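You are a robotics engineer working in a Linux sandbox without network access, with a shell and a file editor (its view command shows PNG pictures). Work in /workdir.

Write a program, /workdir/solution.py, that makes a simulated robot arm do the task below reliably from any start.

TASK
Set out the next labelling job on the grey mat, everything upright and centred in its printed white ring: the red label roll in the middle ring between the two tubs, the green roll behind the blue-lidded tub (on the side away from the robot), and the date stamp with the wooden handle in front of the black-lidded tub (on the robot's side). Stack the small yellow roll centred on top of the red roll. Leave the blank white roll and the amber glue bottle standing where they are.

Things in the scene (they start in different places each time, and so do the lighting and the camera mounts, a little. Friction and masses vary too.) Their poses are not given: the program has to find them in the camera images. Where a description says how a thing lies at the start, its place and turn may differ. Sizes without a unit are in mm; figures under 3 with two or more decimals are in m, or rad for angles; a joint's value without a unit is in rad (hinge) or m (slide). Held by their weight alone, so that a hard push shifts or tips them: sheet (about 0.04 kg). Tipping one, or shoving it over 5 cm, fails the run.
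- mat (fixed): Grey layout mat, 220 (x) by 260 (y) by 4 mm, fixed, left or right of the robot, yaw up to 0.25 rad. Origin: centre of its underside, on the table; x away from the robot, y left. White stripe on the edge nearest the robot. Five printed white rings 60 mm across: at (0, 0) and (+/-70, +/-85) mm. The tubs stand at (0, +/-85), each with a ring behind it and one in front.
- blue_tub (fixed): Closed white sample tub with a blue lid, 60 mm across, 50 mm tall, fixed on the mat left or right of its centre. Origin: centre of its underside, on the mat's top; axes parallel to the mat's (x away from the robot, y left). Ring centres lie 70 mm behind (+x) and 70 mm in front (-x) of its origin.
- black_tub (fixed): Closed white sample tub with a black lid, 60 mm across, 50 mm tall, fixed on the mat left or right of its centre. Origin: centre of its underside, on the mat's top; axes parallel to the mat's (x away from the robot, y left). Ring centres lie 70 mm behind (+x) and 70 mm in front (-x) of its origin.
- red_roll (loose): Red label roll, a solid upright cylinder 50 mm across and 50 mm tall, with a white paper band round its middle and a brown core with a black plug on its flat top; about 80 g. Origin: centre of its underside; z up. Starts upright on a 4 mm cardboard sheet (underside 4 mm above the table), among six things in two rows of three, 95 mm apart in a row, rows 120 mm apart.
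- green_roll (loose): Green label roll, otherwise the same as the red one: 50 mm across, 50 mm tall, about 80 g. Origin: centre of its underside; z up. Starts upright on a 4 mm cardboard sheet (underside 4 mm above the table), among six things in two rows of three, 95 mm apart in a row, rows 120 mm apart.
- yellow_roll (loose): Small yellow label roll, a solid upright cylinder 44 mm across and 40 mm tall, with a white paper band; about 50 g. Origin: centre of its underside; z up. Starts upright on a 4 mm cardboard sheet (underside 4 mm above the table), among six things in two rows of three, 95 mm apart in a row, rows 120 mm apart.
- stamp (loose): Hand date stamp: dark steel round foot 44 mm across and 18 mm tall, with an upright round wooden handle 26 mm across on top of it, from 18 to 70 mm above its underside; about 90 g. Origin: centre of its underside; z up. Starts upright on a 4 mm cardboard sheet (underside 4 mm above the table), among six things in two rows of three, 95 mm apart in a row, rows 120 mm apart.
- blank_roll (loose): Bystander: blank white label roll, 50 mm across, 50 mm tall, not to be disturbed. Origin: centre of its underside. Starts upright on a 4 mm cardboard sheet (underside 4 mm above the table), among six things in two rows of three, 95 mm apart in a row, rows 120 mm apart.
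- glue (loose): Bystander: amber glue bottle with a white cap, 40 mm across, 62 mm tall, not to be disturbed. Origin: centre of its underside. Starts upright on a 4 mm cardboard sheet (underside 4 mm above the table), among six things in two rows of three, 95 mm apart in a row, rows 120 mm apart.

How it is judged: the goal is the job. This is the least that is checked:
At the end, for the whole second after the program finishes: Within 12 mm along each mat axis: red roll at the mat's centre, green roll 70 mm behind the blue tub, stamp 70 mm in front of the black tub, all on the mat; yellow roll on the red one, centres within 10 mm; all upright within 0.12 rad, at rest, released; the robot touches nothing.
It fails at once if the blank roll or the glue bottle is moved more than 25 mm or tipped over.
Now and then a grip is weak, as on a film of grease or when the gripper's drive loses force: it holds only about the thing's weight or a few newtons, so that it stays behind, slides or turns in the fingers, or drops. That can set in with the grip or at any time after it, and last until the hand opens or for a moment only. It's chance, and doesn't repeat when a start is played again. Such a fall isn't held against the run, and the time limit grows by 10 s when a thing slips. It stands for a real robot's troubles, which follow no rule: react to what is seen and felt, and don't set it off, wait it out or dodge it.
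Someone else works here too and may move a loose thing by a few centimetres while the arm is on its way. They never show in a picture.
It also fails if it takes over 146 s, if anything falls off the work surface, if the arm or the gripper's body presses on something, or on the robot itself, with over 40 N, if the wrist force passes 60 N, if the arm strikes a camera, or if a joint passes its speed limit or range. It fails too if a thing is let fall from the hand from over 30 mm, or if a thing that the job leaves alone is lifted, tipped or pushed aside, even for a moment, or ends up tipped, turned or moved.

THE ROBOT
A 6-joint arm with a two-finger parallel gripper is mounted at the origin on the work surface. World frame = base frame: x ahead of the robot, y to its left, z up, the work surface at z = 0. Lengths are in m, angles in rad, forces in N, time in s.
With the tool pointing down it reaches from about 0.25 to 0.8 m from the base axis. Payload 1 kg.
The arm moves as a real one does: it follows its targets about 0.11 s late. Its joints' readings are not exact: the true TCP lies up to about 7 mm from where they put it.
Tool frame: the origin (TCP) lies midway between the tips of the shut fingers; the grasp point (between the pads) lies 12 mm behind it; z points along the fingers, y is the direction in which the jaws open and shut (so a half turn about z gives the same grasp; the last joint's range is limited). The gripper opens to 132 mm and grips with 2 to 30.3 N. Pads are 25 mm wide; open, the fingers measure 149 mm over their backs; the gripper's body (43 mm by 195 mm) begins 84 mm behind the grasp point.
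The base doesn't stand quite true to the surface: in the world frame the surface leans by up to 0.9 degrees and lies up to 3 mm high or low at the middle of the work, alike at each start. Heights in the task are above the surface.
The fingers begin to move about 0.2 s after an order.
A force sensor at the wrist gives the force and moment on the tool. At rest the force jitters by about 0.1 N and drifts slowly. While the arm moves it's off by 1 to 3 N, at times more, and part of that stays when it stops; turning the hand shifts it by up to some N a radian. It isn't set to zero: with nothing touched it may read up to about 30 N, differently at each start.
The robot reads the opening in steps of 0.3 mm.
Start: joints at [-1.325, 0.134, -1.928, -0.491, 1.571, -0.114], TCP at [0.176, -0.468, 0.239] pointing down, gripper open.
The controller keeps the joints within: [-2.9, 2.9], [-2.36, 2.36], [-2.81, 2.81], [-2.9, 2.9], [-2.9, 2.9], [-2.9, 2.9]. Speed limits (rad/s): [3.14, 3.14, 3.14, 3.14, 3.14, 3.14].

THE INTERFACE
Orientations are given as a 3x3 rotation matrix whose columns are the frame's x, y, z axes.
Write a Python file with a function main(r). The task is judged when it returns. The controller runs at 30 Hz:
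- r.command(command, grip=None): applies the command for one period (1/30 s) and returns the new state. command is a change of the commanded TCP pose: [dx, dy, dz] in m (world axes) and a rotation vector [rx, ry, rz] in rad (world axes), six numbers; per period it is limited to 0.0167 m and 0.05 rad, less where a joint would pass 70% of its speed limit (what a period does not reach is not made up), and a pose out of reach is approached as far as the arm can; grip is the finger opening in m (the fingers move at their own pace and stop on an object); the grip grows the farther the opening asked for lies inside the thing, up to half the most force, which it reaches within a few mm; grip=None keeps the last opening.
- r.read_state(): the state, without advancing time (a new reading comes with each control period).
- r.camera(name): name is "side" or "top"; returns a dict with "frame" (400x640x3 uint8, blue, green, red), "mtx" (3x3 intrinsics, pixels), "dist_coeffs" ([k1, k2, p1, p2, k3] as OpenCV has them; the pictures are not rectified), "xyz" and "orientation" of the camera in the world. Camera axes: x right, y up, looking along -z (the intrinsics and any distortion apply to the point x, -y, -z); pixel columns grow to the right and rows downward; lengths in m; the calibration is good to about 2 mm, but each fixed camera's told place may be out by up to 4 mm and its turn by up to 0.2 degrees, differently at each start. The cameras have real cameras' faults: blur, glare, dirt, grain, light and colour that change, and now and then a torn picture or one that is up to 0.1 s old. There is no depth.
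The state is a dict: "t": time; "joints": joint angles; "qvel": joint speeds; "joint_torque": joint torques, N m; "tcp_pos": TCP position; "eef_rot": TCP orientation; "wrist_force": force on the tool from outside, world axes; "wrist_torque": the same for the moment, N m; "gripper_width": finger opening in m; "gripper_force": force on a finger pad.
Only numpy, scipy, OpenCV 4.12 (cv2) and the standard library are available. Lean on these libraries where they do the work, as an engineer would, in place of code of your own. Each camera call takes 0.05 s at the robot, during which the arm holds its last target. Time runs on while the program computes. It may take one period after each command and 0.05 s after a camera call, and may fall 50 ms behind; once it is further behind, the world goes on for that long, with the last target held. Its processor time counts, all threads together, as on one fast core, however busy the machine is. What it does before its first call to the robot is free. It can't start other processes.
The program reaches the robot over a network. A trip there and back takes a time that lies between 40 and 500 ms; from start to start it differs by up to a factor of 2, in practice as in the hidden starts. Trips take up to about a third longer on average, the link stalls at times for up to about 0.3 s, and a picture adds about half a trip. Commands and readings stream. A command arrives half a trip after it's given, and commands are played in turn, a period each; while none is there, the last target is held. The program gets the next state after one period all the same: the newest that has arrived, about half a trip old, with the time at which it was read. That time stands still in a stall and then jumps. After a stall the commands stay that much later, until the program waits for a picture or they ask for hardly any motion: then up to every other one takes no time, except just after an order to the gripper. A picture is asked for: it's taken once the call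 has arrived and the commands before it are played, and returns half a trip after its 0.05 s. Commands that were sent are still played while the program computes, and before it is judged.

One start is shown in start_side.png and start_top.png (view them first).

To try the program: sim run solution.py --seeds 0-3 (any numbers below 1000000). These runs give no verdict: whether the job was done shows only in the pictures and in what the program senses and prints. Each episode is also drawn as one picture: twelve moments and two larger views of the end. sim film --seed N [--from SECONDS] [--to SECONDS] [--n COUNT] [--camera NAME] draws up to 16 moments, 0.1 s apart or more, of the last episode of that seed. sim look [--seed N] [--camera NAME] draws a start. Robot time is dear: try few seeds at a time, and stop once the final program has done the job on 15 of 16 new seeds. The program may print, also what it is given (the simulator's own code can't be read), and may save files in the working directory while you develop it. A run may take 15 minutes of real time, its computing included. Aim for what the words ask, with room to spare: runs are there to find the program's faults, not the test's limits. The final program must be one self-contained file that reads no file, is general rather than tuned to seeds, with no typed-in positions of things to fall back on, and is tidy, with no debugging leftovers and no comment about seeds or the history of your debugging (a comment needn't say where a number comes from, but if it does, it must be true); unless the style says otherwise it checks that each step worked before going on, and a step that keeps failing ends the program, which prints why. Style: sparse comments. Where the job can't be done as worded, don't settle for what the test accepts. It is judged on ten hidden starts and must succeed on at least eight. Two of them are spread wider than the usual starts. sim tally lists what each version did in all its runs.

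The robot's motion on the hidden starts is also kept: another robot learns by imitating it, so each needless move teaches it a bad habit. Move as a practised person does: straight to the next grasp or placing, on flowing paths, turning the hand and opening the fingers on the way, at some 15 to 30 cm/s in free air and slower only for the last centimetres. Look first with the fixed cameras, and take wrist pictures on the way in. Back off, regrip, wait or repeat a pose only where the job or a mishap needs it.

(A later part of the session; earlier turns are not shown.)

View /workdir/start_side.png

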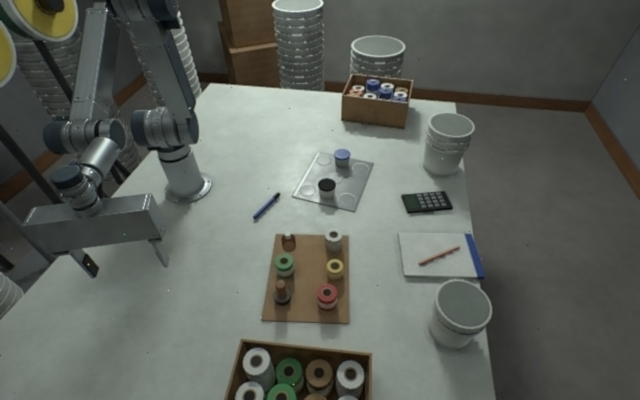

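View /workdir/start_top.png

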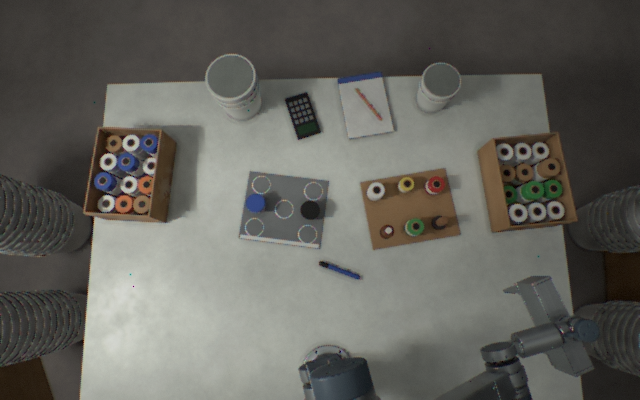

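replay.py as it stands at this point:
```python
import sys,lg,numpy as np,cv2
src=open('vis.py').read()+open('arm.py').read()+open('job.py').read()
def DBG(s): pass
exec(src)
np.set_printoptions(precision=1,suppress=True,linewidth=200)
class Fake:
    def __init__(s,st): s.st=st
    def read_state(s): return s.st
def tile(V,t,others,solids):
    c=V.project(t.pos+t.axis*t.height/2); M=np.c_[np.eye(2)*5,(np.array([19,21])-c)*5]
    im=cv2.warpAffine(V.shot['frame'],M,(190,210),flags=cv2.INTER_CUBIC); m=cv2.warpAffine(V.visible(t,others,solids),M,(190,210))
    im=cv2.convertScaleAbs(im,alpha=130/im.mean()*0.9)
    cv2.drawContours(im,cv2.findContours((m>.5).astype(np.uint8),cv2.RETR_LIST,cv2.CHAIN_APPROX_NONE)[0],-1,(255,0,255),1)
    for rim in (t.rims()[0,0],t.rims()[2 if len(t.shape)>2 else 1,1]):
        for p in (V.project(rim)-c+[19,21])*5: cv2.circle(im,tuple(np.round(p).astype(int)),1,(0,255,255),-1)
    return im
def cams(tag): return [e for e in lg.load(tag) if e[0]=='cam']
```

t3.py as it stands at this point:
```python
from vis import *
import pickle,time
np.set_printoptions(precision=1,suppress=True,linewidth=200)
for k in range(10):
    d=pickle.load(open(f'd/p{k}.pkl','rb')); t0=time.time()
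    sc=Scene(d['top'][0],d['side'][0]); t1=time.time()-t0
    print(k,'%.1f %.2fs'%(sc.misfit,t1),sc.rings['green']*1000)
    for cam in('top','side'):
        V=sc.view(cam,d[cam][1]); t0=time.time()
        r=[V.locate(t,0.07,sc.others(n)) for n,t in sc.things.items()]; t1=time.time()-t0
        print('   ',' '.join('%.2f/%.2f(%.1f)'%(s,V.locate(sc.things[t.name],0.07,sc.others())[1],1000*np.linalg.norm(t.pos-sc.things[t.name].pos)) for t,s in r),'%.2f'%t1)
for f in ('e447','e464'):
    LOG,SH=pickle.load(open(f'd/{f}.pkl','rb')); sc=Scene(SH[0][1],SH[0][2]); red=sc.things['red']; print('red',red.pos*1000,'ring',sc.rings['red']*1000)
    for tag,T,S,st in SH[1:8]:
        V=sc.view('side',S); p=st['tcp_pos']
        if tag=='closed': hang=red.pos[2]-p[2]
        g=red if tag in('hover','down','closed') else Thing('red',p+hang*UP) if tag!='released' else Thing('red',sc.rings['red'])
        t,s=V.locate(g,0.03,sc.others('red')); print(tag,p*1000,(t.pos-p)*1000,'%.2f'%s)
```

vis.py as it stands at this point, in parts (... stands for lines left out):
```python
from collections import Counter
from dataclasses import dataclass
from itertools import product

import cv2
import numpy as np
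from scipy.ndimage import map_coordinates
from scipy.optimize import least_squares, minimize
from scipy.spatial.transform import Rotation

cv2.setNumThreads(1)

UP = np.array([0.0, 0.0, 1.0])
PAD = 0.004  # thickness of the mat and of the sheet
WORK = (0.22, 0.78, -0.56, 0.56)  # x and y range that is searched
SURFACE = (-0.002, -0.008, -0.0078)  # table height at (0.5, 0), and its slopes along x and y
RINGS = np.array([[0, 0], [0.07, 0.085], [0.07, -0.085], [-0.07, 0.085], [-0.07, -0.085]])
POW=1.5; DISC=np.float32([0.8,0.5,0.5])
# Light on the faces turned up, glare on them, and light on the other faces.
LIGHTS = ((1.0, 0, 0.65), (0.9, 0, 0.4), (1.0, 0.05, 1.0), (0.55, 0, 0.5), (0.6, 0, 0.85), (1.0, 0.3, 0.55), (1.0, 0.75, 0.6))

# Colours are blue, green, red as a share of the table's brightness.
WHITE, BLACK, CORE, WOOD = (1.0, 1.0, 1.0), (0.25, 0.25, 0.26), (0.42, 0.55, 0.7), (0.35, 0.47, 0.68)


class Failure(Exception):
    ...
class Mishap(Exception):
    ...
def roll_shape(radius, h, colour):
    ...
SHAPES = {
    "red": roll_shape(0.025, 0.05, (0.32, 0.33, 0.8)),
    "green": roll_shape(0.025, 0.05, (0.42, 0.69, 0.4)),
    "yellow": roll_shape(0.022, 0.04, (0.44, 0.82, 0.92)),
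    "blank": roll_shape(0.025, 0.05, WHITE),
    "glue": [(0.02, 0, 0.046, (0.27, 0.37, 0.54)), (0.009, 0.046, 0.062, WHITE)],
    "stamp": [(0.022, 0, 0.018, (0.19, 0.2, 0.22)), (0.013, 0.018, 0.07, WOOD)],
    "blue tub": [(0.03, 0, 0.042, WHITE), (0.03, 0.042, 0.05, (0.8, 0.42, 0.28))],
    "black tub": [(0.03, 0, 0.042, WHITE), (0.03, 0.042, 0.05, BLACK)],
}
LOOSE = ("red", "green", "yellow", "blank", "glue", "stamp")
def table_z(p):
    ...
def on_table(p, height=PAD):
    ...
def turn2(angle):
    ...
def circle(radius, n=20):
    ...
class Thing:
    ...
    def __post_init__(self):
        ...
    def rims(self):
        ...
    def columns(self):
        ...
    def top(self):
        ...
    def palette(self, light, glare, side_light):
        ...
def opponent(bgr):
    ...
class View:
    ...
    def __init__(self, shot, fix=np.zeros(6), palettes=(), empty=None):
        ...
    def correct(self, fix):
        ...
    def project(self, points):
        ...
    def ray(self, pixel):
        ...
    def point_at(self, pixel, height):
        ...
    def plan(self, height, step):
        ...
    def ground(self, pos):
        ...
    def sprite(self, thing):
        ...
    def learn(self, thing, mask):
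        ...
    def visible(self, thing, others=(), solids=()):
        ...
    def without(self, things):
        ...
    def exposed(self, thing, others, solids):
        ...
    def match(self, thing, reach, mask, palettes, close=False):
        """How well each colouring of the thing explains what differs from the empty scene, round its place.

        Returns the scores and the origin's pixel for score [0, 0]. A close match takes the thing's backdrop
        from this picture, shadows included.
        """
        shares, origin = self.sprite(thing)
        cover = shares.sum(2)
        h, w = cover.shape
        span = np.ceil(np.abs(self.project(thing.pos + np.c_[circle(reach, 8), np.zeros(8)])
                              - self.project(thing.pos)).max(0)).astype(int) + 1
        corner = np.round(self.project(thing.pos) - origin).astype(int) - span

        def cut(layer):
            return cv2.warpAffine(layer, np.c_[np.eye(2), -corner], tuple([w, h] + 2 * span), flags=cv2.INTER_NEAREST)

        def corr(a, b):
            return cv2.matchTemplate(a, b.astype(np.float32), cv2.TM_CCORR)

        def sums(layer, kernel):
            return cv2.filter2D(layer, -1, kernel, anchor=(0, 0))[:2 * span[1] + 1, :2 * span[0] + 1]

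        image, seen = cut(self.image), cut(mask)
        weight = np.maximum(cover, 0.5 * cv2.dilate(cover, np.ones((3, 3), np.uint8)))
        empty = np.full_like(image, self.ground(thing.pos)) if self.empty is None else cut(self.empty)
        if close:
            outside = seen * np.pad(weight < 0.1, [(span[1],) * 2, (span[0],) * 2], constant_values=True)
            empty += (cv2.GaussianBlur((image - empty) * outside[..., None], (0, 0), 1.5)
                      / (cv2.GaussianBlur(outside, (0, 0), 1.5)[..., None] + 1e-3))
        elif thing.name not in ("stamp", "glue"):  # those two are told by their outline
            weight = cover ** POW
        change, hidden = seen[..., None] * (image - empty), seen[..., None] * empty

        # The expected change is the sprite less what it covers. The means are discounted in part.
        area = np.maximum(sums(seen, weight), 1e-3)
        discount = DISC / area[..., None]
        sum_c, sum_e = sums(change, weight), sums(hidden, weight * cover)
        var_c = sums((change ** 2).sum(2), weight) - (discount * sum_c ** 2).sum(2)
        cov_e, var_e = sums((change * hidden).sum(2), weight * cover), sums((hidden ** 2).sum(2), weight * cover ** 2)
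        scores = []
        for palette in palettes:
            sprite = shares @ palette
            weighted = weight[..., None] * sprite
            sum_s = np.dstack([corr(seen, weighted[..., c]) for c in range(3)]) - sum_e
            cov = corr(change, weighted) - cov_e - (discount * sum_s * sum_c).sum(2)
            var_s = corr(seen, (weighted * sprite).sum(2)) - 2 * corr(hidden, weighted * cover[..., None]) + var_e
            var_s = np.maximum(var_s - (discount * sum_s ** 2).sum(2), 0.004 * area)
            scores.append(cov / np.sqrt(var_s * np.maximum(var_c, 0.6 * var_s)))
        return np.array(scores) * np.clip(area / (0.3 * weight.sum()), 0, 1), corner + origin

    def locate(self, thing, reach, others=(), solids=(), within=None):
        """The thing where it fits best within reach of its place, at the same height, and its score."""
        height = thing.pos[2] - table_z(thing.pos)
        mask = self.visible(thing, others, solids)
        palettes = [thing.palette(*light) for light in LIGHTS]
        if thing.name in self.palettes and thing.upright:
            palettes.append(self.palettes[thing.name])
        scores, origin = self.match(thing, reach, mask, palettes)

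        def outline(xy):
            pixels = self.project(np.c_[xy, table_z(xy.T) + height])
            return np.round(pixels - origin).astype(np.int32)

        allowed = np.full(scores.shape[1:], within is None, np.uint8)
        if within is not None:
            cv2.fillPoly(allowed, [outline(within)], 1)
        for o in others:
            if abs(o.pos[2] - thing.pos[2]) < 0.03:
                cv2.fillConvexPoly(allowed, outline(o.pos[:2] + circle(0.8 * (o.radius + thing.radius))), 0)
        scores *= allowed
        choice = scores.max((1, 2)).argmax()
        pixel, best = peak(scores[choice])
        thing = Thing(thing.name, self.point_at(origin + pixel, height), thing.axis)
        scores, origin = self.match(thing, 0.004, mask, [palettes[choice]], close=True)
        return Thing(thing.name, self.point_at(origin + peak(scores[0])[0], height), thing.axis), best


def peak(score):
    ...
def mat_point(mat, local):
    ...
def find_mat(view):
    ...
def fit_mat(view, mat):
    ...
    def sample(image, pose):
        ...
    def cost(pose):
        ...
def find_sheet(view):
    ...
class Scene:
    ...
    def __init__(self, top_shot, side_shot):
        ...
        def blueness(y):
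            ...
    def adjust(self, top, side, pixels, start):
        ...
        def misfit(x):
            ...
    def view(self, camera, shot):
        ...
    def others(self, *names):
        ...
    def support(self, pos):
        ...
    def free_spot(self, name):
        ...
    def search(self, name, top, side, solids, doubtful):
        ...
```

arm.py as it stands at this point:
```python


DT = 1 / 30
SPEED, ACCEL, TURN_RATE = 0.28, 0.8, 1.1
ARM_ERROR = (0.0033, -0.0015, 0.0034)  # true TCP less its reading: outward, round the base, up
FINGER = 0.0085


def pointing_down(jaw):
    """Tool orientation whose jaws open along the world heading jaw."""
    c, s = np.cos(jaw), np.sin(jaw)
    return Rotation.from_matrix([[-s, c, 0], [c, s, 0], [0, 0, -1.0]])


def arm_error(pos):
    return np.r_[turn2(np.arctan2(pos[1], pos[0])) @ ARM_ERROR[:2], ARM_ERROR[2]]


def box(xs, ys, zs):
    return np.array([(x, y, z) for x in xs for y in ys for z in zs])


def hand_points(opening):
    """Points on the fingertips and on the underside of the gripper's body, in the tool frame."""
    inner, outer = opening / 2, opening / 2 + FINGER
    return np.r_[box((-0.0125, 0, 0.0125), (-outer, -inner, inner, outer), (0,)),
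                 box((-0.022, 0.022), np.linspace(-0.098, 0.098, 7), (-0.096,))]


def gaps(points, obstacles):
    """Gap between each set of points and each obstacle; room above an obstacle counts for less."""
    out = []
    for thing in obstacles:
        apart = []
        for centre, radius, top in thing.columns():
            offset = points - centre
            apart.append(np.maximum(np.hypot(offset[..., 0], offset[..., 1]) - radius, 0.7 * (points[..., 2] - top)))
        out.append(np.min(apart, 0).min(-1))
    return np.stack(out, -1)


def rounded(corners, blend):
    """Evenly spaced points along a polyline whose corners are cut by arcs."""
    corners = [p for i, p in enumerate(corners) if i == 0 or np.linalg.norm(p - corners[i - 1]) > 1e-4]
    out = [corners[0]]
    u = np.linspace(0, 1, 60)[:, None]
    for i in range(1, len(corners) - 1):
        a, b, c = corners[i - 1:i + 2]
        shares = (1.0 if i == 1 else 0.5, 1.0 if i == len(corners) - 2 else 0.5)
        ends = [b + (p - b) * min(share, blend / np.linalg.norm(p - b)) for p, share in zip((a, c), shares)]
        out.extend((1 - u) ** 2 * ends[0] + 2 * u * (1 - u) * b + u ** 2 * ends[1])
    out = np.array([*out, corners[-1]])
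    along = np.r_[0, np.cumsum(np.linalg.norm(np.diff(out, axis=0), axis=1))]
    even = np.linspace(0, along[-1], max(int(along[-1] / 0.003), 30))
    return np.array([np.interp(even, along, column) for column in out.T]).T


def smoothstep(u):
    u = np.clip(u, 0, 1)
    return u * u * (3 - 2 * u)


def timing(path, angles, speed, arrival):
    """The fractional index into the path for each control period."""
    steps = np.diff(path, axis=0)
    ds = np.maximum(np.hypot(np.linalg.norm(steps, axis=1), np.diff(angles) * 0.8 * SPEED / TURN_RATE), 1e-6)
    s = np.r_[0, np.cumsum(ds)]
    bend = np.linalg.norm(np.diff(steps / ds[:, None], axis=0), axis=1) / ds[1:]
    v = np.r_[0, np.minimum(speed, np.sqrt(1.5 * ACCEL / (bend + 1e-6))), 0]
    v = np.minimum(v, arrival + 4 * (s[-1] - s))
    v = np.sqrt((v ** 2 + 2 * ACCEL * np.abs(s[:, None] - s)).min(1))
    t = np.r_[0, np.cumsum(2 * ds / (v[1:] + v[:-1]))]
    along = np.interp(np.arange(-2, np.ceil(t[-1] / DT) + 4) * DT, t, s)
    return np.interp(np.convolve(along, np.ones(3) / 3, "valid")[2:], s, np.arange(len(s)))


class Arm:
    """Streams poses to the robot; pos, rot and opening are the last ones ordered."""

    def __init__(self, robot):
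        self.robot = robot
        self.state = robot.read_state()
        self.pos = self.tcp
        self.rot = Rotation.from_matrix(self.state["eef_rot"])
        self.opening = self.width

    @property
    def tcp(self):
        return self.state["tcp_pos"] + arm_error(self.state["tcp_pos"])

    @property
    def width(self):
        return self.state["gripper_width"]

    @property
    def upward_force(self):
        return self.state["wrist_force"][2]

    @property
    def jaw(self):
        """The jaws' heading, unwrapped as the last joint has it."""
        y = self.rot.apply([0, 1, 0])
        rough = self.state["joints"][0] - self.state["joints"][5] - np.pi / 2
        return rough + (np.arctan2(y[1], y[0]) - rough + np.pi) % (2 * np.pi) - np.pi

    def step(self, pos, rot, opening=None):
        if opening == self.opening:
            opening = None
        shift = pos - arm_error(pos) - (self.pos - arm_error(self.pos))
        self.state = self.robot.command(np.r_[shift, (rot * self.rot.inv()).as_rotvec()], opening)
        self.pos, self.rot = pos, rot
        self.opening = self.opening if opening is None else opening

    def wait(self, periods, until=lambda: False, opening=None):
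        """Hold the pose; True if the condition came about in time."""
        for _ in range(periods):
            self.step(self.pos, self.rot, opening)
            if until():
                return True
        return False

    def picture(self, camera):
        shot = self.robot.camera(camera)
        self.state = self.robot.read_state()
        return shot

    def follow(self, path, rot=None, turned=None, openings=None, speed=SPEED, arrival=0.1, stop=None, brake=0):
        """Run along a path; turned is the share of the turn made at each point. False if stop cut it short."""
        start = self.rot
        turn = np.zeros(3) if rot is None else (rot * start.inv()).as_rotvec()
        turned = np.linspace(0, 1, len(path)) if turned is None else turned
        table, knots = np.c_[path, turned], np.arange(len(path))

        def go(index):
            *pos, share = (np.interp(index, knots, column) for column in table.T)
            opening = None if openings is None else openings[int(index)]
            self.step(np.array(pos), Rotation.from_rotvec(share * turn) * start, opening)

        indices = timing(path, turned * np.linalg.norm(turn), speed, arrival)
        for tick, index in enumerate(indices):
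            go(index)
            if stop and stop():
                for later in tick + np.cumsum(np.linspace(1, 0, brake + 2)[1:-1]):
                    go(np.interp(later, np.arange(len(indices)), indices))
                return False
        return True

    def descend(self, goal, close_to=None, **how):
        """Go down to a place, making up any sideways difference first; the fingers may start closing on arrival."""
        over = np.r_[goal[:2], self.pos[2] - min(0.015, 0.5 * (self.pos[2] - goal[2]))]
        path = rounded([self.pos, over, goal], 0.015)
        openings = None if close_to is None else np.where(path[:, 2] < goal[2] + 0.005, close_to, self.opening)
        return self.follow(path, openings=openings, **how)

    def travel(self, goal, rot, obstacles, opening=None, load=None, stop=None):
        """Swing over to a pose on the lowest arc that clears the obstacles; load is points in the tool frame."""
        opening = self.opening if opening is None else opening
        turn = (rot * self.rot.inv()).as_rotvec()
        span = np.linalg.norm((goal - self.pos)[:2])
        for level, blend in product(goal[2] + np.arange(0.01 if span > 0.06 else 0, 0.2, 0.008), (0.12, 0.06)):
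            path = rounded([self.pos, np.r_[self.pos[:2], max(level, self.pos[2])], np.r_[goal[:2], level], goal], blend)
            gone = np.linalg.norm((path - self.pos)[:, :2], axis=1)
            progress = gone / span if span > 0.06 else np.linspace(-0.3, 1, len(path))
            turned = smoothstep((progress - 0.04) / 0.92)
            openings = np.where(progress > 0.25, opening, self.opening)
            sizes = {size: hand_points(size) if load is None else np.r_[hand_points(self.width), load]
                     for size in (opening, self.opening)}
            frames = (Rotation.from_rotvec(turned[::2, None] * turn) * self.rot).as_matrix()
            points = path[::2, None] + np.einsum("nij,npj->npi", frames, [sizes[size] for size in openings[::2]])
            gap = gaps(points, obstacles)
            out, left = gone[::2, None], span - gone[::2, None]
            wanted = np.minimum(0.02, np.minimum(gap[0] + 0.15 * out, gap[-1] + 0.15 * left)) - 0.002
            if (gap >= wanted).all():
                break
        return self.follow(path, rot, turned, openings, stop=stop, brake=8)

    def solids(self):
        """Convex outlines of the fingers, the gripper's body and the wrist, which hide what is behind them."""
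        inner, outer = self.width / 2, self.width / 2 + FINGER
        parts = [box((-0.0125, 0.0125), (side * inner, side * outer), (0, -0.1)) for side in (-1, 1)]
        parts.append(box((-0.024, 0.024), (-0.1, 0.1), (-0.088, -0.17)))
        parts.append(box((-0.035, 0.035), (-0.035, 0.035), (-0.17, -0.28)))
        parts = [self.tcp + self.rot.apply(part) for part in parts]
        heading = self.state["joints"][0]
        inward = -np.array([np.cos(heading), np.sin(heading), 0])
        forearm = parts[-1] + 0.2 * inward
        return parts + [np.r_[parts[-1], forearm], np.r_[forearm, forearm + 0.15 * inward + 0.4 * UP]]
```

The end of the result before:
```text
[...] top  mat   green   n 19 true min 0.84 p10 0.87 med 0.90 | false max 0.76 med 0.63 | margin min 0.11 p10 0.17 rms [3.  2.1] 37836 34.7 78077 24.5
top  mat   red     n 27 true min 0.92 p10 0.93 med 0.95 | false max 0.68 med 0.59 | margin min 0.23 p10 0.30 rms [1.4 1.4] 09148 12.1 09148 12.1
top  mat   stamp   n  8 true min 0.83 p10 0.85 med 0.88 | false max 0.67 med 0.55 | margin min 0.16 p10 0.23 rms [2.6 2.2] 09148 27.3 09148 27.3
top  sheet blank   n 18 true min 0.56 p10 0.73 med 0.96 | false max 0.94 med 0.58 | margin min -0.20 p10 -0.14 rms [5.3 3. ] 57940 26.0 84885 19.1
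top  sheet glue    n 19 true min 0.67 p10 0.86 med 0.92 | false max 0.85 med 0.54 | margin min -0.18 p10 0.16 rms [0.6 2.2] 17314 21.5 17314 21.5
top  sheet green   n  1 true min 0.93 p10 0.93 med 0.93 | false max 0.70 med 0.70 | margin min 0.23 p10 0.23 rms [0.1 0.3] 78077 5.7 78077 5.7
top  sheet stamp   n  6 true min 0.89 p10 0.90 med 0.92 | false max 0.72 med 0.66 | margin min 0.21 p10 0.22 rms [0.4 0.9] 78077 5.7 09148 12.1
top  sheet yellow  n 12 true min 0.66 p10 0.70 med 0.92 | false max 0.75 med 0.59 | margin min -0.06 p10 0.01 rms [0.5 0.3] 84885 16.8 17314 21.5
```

```bash
cd /workdir; cat > t5.py <<'E'
from replay import *
for tag,a,b in(('97855',18.5,20),('84885',17.6,19),('78077',4.3,5.4)):
    print(tag)
    for e in lg.load(tag):
        s=e[3]
        if a<s['t']<b and e[0]=='cmd': print('  %.2f'%s['t'],s['tcp_pos']*1000,'%.1f %.1f'%(s['gripper_width']*1000,s['gripper_force']),s['wrist_force'][2].round(1))
row=[]
for tag,t,n in(('17314',21.2,'yellow'),('35013',18.1,'blank'),('84885',10.3,'yellow'),('57940',26.0,'blank'),('84885',19.1,'blank'),('17314',21.5,'glue')):
    C=cams(tag); sc=Scene(C[0][2],C[1][2]); e=min(C,key=lambda e:abs(e[3]['t']-t)); V=sc.view(e[1],e[2]); arm=Arm(Fake(e[3]))
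    im=e[2]['frame'].copy()
    for p in arm.solids(): cv2.polylines(im,[cv2.convexHull(V.project(p).astype(np.int32))],True,(255,0,255))
    c=V.project(sc.things[n].pos); cv2.circle(im,tuple(c.astype(int)),2,(0,255,255),-1)
    row.append(cv2.resize(cv2.getRectSubPix(im,(260,260),tuple(c-[20,20])),None,fx=2,fy=2))
cv2.imwrite('d/z.png',np.vstack([np.hstack(row[:3]),np.hstack(row[3:])]))
import cProfile,pstats
p=cProfile.Profile(); p.enable()
for i in range(20): V.locate(sc.things['blank'],.006,sc.others('blank'),arm.solids())
p.disable(); pstats.Stats(p).sort_stats('tottime').print_stats(10)
E
python3 t5.py | awk 'NR%2==0 || !/^  [0-9]/'
```

View /workdir/d/z.png

```text
97855
  18.56 [ 584.6 -288.5   33.3] 61.0 0.0 0.6
  18.60 [ 584.6 -288.5   33. ] 55.3 0.0 0.6
  18.68 [ 584.8 -288.6   33. ] 37.7 0.0 1.1
  18.76 [ 584.9 -288.5   33.1] 25.7 15.1 1.8
  18.82 [ 584.9 -288.6   33.1] 25.7 15.1 1.5
  18.89 [ 584.9 -288.6   33.1] 25.7 15.1 1.3
  18.96 [ 584.9 -288.6   33.1] 25.7 7.2 1.3
  19.02 [ 584.4 -288.3   32.9] 25.9 4.7 0.9
  19.08 [ 583.2 -287.5   34.2] 25.9 4.6 -0.3
  19.15 [ 582.6 -287.2   41. ] 25.9 4.6 -0.5
  19.23 [ 582.3 -287.    54. ] 25.7 4.6 -0.6
  19.28 [ 581.4 -286.4   66.3] 25.4 4.6 -0.6
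  19.34 [ 580.9 -285.6   80.8] 18.1 0.0 0.2
  19.43 [ 581.8 -281.6  103.9] 14.7 0.0 2.1
  19.49 [ 581.8 -274.1  119.3] 14.1 0.0 2.2
  19.55 [ 579.8 -263.4  127.8] 14.1 0.0 1.9
  19.62 [ 575.5 -246.9  132.5] 13.9 0.0 2.2
  19.69 [ 572.  -234.1  133.2] 13.9 0.0 1.8
  19.75 [ 570.2 -226.2  133. ] 13.9 0.0 1.0
  19.82 [ 569.2 -220.8  132.8] 13.9 0.0 0.7
84885
  17.63 [ 620.2 -227.2   32.3] 59.2 0.0 5.6
  17.70 [ 620.4 -227.2   32.2] 47.2 0.0 5.8
  17.77 [ 620.5 -227.3   32.3] 32.0 0.0 5.7
  17.83 [ 620.6 -227.2   32.3] 25.7 15.1 6.0
  17.90 [ 620.5 -227.2   32.3] 25.7 15.1 6.6
  17.97 [ 620.5 -227.2   32.3] 25.7 15.1 6.8
  18.03 [ 620.4 -227.1   32.2] 25.9 5.4 6.1
  18.09 [ 619.8 -226.8   32. ] 25.9 4.7 5.4
  18.17 [ 618.3 -226.1   35.2] 25.9 4.7 3.9
  18.23 [ 618.1 -226.    44. ] 25.9 4.7 4.6
  18.30 [ 617.7 -225.8   56.5] 25.7 4.7 4.8
  18.36 [ 616.7 -225.4   69.4] 24.1 0.1 5.3
  18.43 [ 616.4 -224.9   89.3] 16.0 0.0 6.6
  18.50 [ 616.3 -222.   107.7] 14.4 0.0 5.1
  18.56 [ 616.5 -216.7  122.6] 14.1 0.0 6.8
  18.63 [ 613.8 -205.7  134.8] 14.1 0.0 5.7
  18.70 [ 610.1 -194.7  139.4] 13.9 0.0 5.7
  18.77 [ 606.5 -185.3  140.5] 13.9 0.0 5.7
  18.83 [ 604.1 -179.3  140.2] 13.9 0.0 5.0
78077
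  4.38 [ 428.5 -116.1   19.8] 69.2 0.0 -9.8
  4.44 [ 428.3 -116.1   19.8] 54.0 0.0 -9.7
  4.51 [ 428.3 -116.1   19.8] 49.8 15.1 -10.2
  4.58 [ 428.3 -116.1   19.8] 49.8 15.1 -10.1
  4.62 [ 428.3 -116.1   19.8] 49.8 15.1 -10.1
  4.70 [ 428.3 -116.1   19.8] 49.8 6.5 -9.7
  4.78 [ 427.  -115.6   20.7] 49.8 5.5 -11.1
  4.83 [ 426.3 -115.3   23.9] 49.8 5.4 -11.5
  4.90 [ 426.3 -115.3   33.4] 49.8 5.4 -10.7
  4.97 [ 425.7 -114.9   47.1] 49.5 5.4 -11.0
  5.03 [ 424.8 -113.8   58.1] 43.0 0.0 -10.5
  5.11 [ 425.1 -108.8   78.4] 38.8 0.0 -10.1
  5.16 [ 426.5 -103.3   89.6] 38.3 0.0 -10.3
  5.23 [428.7 -90.8 102.1] 38.0 0.0 -9.0
  5.30 [430.3 -77.  108.2] 38.0 0.0 -9.6
  5.37 [431.7 -64.1 110.6] 38.0 0.0 -9.2
         88641 function calls in 0.648 seconds

   Ordered by: internal time
   List reduced from 158 to 10 due to restriction <10>

   ncalls  tottime  percall  cumtime  percall filename:lineno(function)
     1080    0.349    0.000    0.349    0.000 {matchTemplate}
      240    0.129    0.001    0.129    0.001 {filter2D}
      920    0.025    0.000    0.025    0.000 {projectPoints}
       40    0.016    0.000    0.558    0.014 <string>:214(match)
      980    0.010    0.000    0.010    0.000 {method 'reduce' of 'numpy.ufunc' objects}
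       40    0.009    0.000    0.031    0.001 <string>:165(sprite)
      180    0.006    0.000    0.030    0.000 <string>:85(rims)
      920    0.006    0.000    0.034    0.000 <string>:136(project)
```

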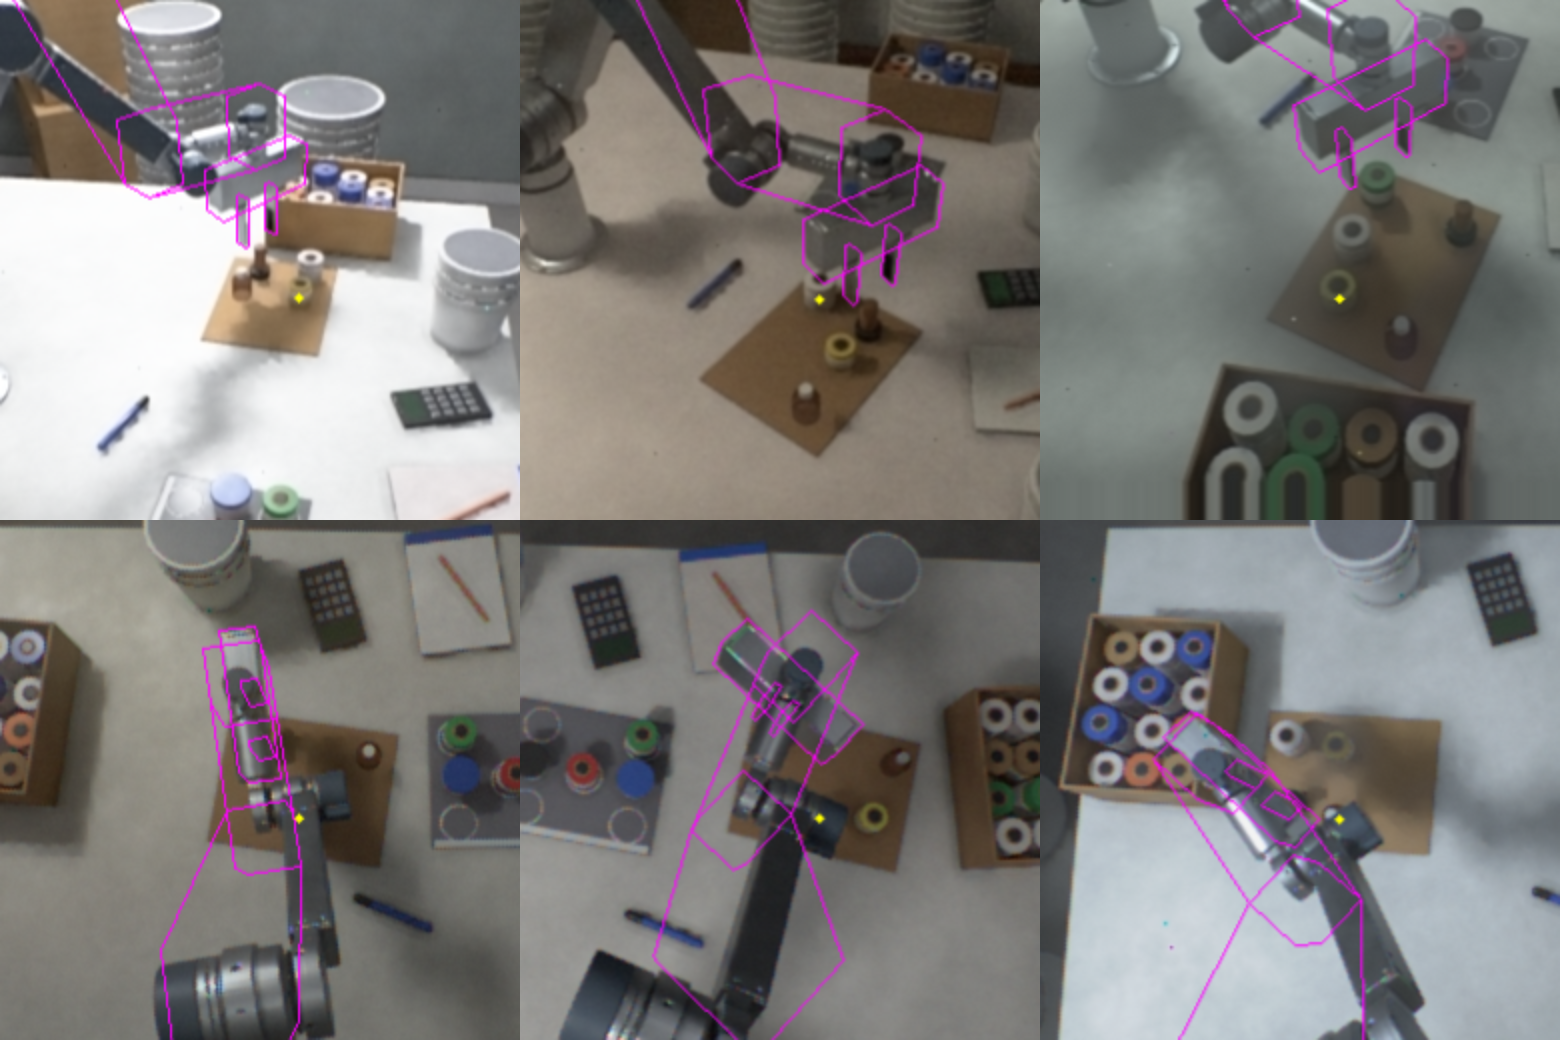

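```bash
cd /workdir; python3 - <<'E'
s=open('vis.py').read()
a=s.index("        def cut(layer):"); b=s.index("    def locate(")
s=s[:a]+'''        size = [w, h] + 2 * span

        def cut(layer):
            return cv2.warpAffine(layer, np.c_[np.eye(2), -corner], tuple(size), flags=cv2.INTER_NEAREST)

        image, seen = cut(self.image), cut(mask)
        weight = np.maximum(cover, 0.5 * cv2.dilate(cover, np.ones((3, 3), np.uint8)))
        outside = seen * np.pad(weight < 0.1, [(span[1],) * 2, (span[0],) * 2], constant_values=True)
        if self.empty is None:
            empty = np.full_like(image, self.ground(thing.pos))
        else:
            empty = cut(self.empty)
            shade = (image[..., 0] / (empty[..., 0] + 1e-3))[outside > 0]
            image /= np.clip(np.median(shade), 0.6, 1.3) if shade.size else 1
        if close:
            empty += (cv2.GaussianBlur((image - empty) * outside[..., None], (0, 0), 1.5)
                      / (cv2.GaussianBlur(outside, (0, 0), 1.5)[..., None] + 1e-3))
        elif thing.name not in ("stamp", "glue"):  # those two are told by their outline
            weight = cover ** 1.5

        grid = [fft.next_fast_len(n, True) for n in size[::-1]]

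        def spectrum(layers):
            return fft.rfft2(np.asarray(layers, np.float32), grid)

        def window(product):
            return fft.irfft2(product, grid)[..., :2 * span[1] + 1, :2 * span[0] + 1]

        # The expected change is the sprite less what it covers. The means are discounted in part.
        change, hidden = (seen * layer.transpose(2, 0, 1) for layer in (image - empty, empty))
        sprites = np.einsum("hwf,pfc->pchw", shares, np.float32(palettes))
        f_seen, f_change, f_hidden = spectrum(seen), spectrum(change), spectrum(hidden)
        f_cc, f_ch, f_hh = spectrum([(a * b).sum(0) for a, b in ((change, change), (change, hidden), (hidden, hidden))])
        k_0, k_1, k_2 = spectrum([weight * cover ** n for n in range(3)]).conj()
        k_sprite, k_covered, k_square = (spectrum(weight * k).conj() for k in (sprites, cover * sprites, (sprites ** 2).sum(1)))
        area = np.maximum(window(f_seen * k_0), 0.1)
        discount = np.float32([0.8, 0.5, 0.5])[:, None, None] / area
        sum_c, sum_s = window(f_change * k_0), window(f_seen * k_sprite - f_hidden * k_1)
        cov = window((f_change * k_sprite).sum(1) - f_ch * k_1) - (discount * sum_s * sum_c).sum(1)
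        var_c = window(f_cc * k_0) - (discount * sum_c ** 2).sum(0)
        var_s = window(f_seen * k_square - 2 * (f_hidden * k_covered).sum(1) + f_hh * k_2) - (discount * sum_s ** 2).sum(1)
        var_s = np.maximum(var_s, 0.004 * area)
        scores = cov / np.sqrt(var_s * np.maximum(var_c, 0.6 * var_s))
        return scores * np.clip(area / (0.3 * weight.sum()), 0, 1), corner + origin

'''+s[b:]
s=s.replace("POW=1.5; DISC=np.float32([0.8,0.5,0.5])\n","\n").replace("from scipy.ndimage","from scipy import fft\nfrom scipy.ndimage").replace("def window(product):\n            return fft.irfft2(product,","def window(spectra):\n            return fft.irfft2(spectra,")
s=s.replace(").astype(int) - span\n\n\n        size",").astype(int) - span\n        size").replace(").astype(int) - span\n\n        size",").astype(int) - span\n        size")
open('vis.py','w').write(s)
s=open('arm.py').read()
a=s.index("        parts.append(box((-0.035"); 
s=s[:a]+'''        parts = [self.tcp + self.rot.apply(part) for part in parts]
        wrist = self.tcp + self.rot.apply([0, 0, -0.23])
        base = Rotation.from_euler("z", self.state["joints"][0])
        forearm = box((-0.17, -0.09), (-0.09, -0.01), (-0.04, 0.04))
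        links = [box((-0.13, 0.035), (-0.035, 0.035), (-0.06, 0.05)), box((-0.18, -0.08), (-0.125, 0.035), (-0.045, 0.045)),
                 np.r_[forearm, forearm + [-0.18, 0, 0.36]]]
        return parts + [wrist + base.apply(link) for link in links]
'''
s=s.replace("ARM_ERROR = (0.0033,","ARM_ERROR = (0.0024,")
s=s.replace("        self.robot = robot\n","        self.robot = robot\n        self.offset = np.zeros(3)\n").replace('+ arm_error(self.state["tcp_pos"])','+ arm_error(self.state["tcp_pos"]) + self.offset')
s=s.replace("    def step(",'''    def recalibrate(self, shift):
        """Take note that the cameras see the hand this much farther than was thought."""
        self.offset = self.offset + shift
        self.pos = self.pos + shift

    def step(''')
open('arm.py','w').write(s)
E
python3 bench.py; python3 t3.py | head -30;  python3 t5.py >/dev/null
```

View /workdir/d/z.png

```text
ms 5.848458428703523
side load  green   n 11 true min 0.72 p10 0.74 med 0.88 | false max 0.87 med 0.70 | margin min 0.04 p10 0.07 rms [2.4 2.5] 84885 13.6 37836 15.8
side load  red     n 11 true min 0.81 p10 0.88 med 0.93 | false max 0.86 med 0.76 | margin min 0.05 p10 0.07 rms [1.  2.2] 35013 7.0 00927 8.8
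side load  stamp   n 11 true min 0.88 p10 0.90 med 0.94 | false max 0.87 med 0.78 | margin min 0.03 p10 0.13 rms [1.8 3.6] 00927 27.0 37836 30.3
side load  yellow  n 11 true min 0.86 p10 0.88 med 0.91 | false max 0.84 med 0.75 | margin min 0.06 p10 0.11 rms [2.2 1.8] 57940 29.3 00927 35.4
side mat   green   n 31 true min 0.76 p10 0.84 med 0.91 | false max 0.81 med 0.72 | margin min 0.05 p10 0.13 rms [2.9 2.7] 84885 35.1 84885 35.1
side mat   red     n 29 true min 0.88 p10 0.89 med 0.92 | false max 0.76 med 0.69 | margin min 0.14 p10 0.17 rms [1.9 1.4] 97855 10.1 35013 11.0
side mat   stamp   n 20 true min 0.87 p10 0.88 med 0.91 | false max 0.88 med 0.75 | margin min 0.02 p10 0.09 rms [2.9 3.1] 28425 36.1 17314 31.2
side mat   yellow  n 11 true min 0.81 p10 0.83 med 0.92 | false max 0.81 med 0.71 | margin min 0.05 p10 0.11 rms [2.6 1.6] 37836 41.0 35013 33.7
side sheet blank   n 49 true min 0.56 p10 0.88 med 0.96 | false max 0.81 med 0.61 | margin min -0.10 p10 0.23 rms [0.5 0.6] 35013 18.1 35013 18.1
side sheet glue    n 54 true min 0.76 p10 0.83 med 0.93 | false max 0.90 med 0.57 | margin min 0.05 p10 0.08 rms [0.6 2.5] 28425 29.9 37836 26.6
side sheet green   n 22 true min 0.80 p10 0.82 med 0.93 | false max 0.77 med 0.62 | margin min 0.08 p10 0.20 rms [0.8 1. ] 00927 13.0 00927 13.0
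side sheet red     n 13 true min 0.84 p10 0.86 med 0.93 | false max 0.68 med 0.52 | margin min 0.24 p10 0.29 rms [0.3 0.9] 97855 3.4 00927 4.5
side sheet stamp   n 37 true min 0.84 p10 0.89 med 0.93 | false max 0.88 med 0.69 | margin min 0.07 p10 0.10 rms [0.8 1.4] 28425 20.7 37836 11.0
side sheet yellow  n 48 true min 0.75 p10 0.81 med 0.93 | false max 0.85 med 0.60 | margin min -0.04 p10 0.16 rms [0.4 0.5] 17314 21.2 35013 27.9
top  mat   green   n 19 true min 0.83 p10 0.88 med 0.91 | false max 0.73 med 0.59 | margin min 0.17 p10 0.18 rms [3.  2.1] 78077 24.5 78077 24.5
top  mat   red     n 27 true min 0.92 p10 0.93 med 0.95 | false max 0.66 med 0.56 | margin min 0.27 p10 0.29 rms [1.4 1.4] 78077 24.5 78077 24.5
top  mat   stamp   n  8 true min 0.86 p10 0.87 med 0.89 | false max 0.67 med 0.54 | margin min 0.23 p10 0.28 rms [2.3 1.9] 37836 34.7 97855 29.8
top  sheet blank   n 13 true min 0.91 p10 0.94 med 0.97 | false max 0.71 med 0.54 | margin min 0.27 p10 0.32 rms [0.2 0.3] 09148 27.3 17314 21.5
top  sheet glue    n 17 true min 0.80 p10 0.87 med 0.94 | false max 0.66 med 0.42 | margin min 0.18 p10 0.31 rms [0.5 2.1] 09148 20.1 09148 20.1
top  sheet green   n  1 true min 0.94 p10 0.94 med 0.94 | false max 0.60 med 0.60 | margin min 0.35 p10 0.35 rms [0.3 0.2] 78077 5.7 78077 5.7
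top  sheet red     n  1 true min 0.94 p10 0.94 med 0.94 | false max 0.38 med 0.38 | margin min 0.56 p10 0.56 rms [0.5 1.4] 78077 5.7 78077 5.7
top  sheet stamp   n  6 true min 0.89 p10 0.90 med 0.93 | false max 0.69 med 0.64 | margin min 0.23 p10 0.24 rms [0.5 0.8] 84885 10.6 09148 12.1
top  sheet yellow  n 11 true min 0.72 p10 0.91 med 0.96 | false max 0.68 med 0.48 | margin min 0.04 p10 0.29 rms [0.4 0.4] 17314 21.5 17314 21.5
0 1.4 0.33s [ 534.5 -328.2    4.3]
    0.97/0.21(0.7) 0.95/0.24(0.4) 0.97/0.32(0.4) 0.97/0.34(0.0) 0.91/0.38(2.0) 0.92/0.21(0.5) 0.04
    0.97/0.55(0.9) 0.95/0.56(0.9) 0.97/0.75(0.0) 0.95/0.71(0.6) 0.93/0.73(1.0) 0.95/0.79(1.2) 0.03
1 1.2 0.26s [548.5 299.6  -0.7]
    0.96/0.29(0.5) 0.96/0.29(0.3) 0.98/0.42(0.4) 0.98/0.44(0.5) 0.94/0.29(0.7) 0.96/0.32(0.5) 0.04
    0.95/0.49(0.4) 0.97/0.38(0.3) 0.98/0.57(0.7) 0.99/0.64(0.4) 0.90/0.63(1.7) 0.93/0.47(0.8) 0.04
2 0.9 0.26s [501.  206.8   0.4]
    0.92/0.27(0.1) 0.96/0.28(0.3) 0.97/0.35(0.3) 0.95/0.33(0.6) 0.93/0.41(0.6) 0.92/0.36(0.4) 0.04
    0.98/0.60(0.4) 0.98/0.35(0.3) 0.99/0.50(0.1) 0.99/0.56(0.3) 0.98/0.21(0.2) 0.93/0.48(1.3) 0.05
3 1.1 0.21s [ 585.8 -137.6    2.4]
    0.97/0.22(0.2) 0.97/0.27(0.3) 0.97/0.25(0.2) 0.98/0.41(0.6) 0.95/0.21(1.0) 0.92/0.19(1.3) 0.04
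    0.96/0.32(0.3) 0.97/0.67(0.4) 0.96/0.54(0.5) 0.97/0.49(1.0) 0.93/0.41(0.5) 0.95/0.74(0.8) 0.04
4 2.1 0.22s [563.3 193.7  -0. ]
    0.95/0.24(0.3) 0.92/0.30(0.0) 0.97/0.38(0.2) 0.98/0.51(0.1) 0.96/0.12(0.4) 0.94/0.34(0.3) 0.04
    0.88/0.32(1.0) 0.89/0.33(0.7) 0.96/0.56(0.3) 0.89/0.34(0.4) 0.97/0.59(1.0) 0.94/0.52(0.7) 0.04
5 2.0 0.23s [ 570.9 -192.6    2.9]
    0.97/0.19(0.4) 0.97/0.25(0.2) 0.97/0.36(0.2) 0.98/0.44(0.2) 0.95/0.16(1.0) 0.94/0.21(0.9) 0.04
    0.95/0.50(1.5) 0.96/0.63(0.3) 0.98/0.73(0.5) 0.99/0.72(0.8) 0.91/0.71(1.0) 0.94/0.53(1.0) 0.03
6 0.9 0.23s [608.2  39.8   0.8]
    0.93/0.27(0.2) 0.93/0.33(0.1) 0.95/0.31(0.3) 0.94/0.42(0.5) 0.94/0.26(0.3) 0.94/0.35(0.3) 0.04
    0.94/0.49(0.1) 0.95/0.36(0.1) 0.98/0.49(0.2) 0.94/0.31(0.4) 0.98/0.19(0.7) 0.92/0.33(0.7) 0.05
7 2.4 0.23s [555.4 400.8  -1.6]
    0.97/0.30(0.1) 0.96/0.33(0.4) 0.98/0.27(0.3) 0.98/0.46(0.3) 0.92/0.27(4.4) 0.91/0.32(0.7) 0.04
    0.95/0.37(0.4) 0.94/0.52(0.4) 0.95/0.42(0.4) 0.93/0.48(0.4) 0.76/0.31(8.8) 0.94/0.49(1.1) 0.04
8 1.1 0.22s [ 504.5 -186.3    3.4]
    0.97/0.22(0.0) 0.97/0.31(0.5) 0.98/0.49(0.5) 0.98/0.39(0.3) 0.96/0.27(0.6) 0.94/0.15(0.5) 0.04
    0.91/0.43(0.3) 0.90/0.75(0.9) 0.85/0.55(0.9) 0.94/0.48(0.3) 0.92/0.50(1.0) 0.95/0.80(1.2) 0.03
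9 5.1 0.23s [ 563.8 -328.9    4.1]
    0.95/0.41(0.2) 0.95/0.26(0.4) 0.96/0.35(0.1) 0.98/0.34(0.2) 0.91/0.32(1.2) 0.90/0.25(1.2) 0.04
    0.97/0.65(1.4) 0.96/0.46(0.6) 0.98/0.55(0.1) 0.99/0.66(0.3) 0.95/0.63(0.4) 0.95/0.62(0.3) 0.03
```

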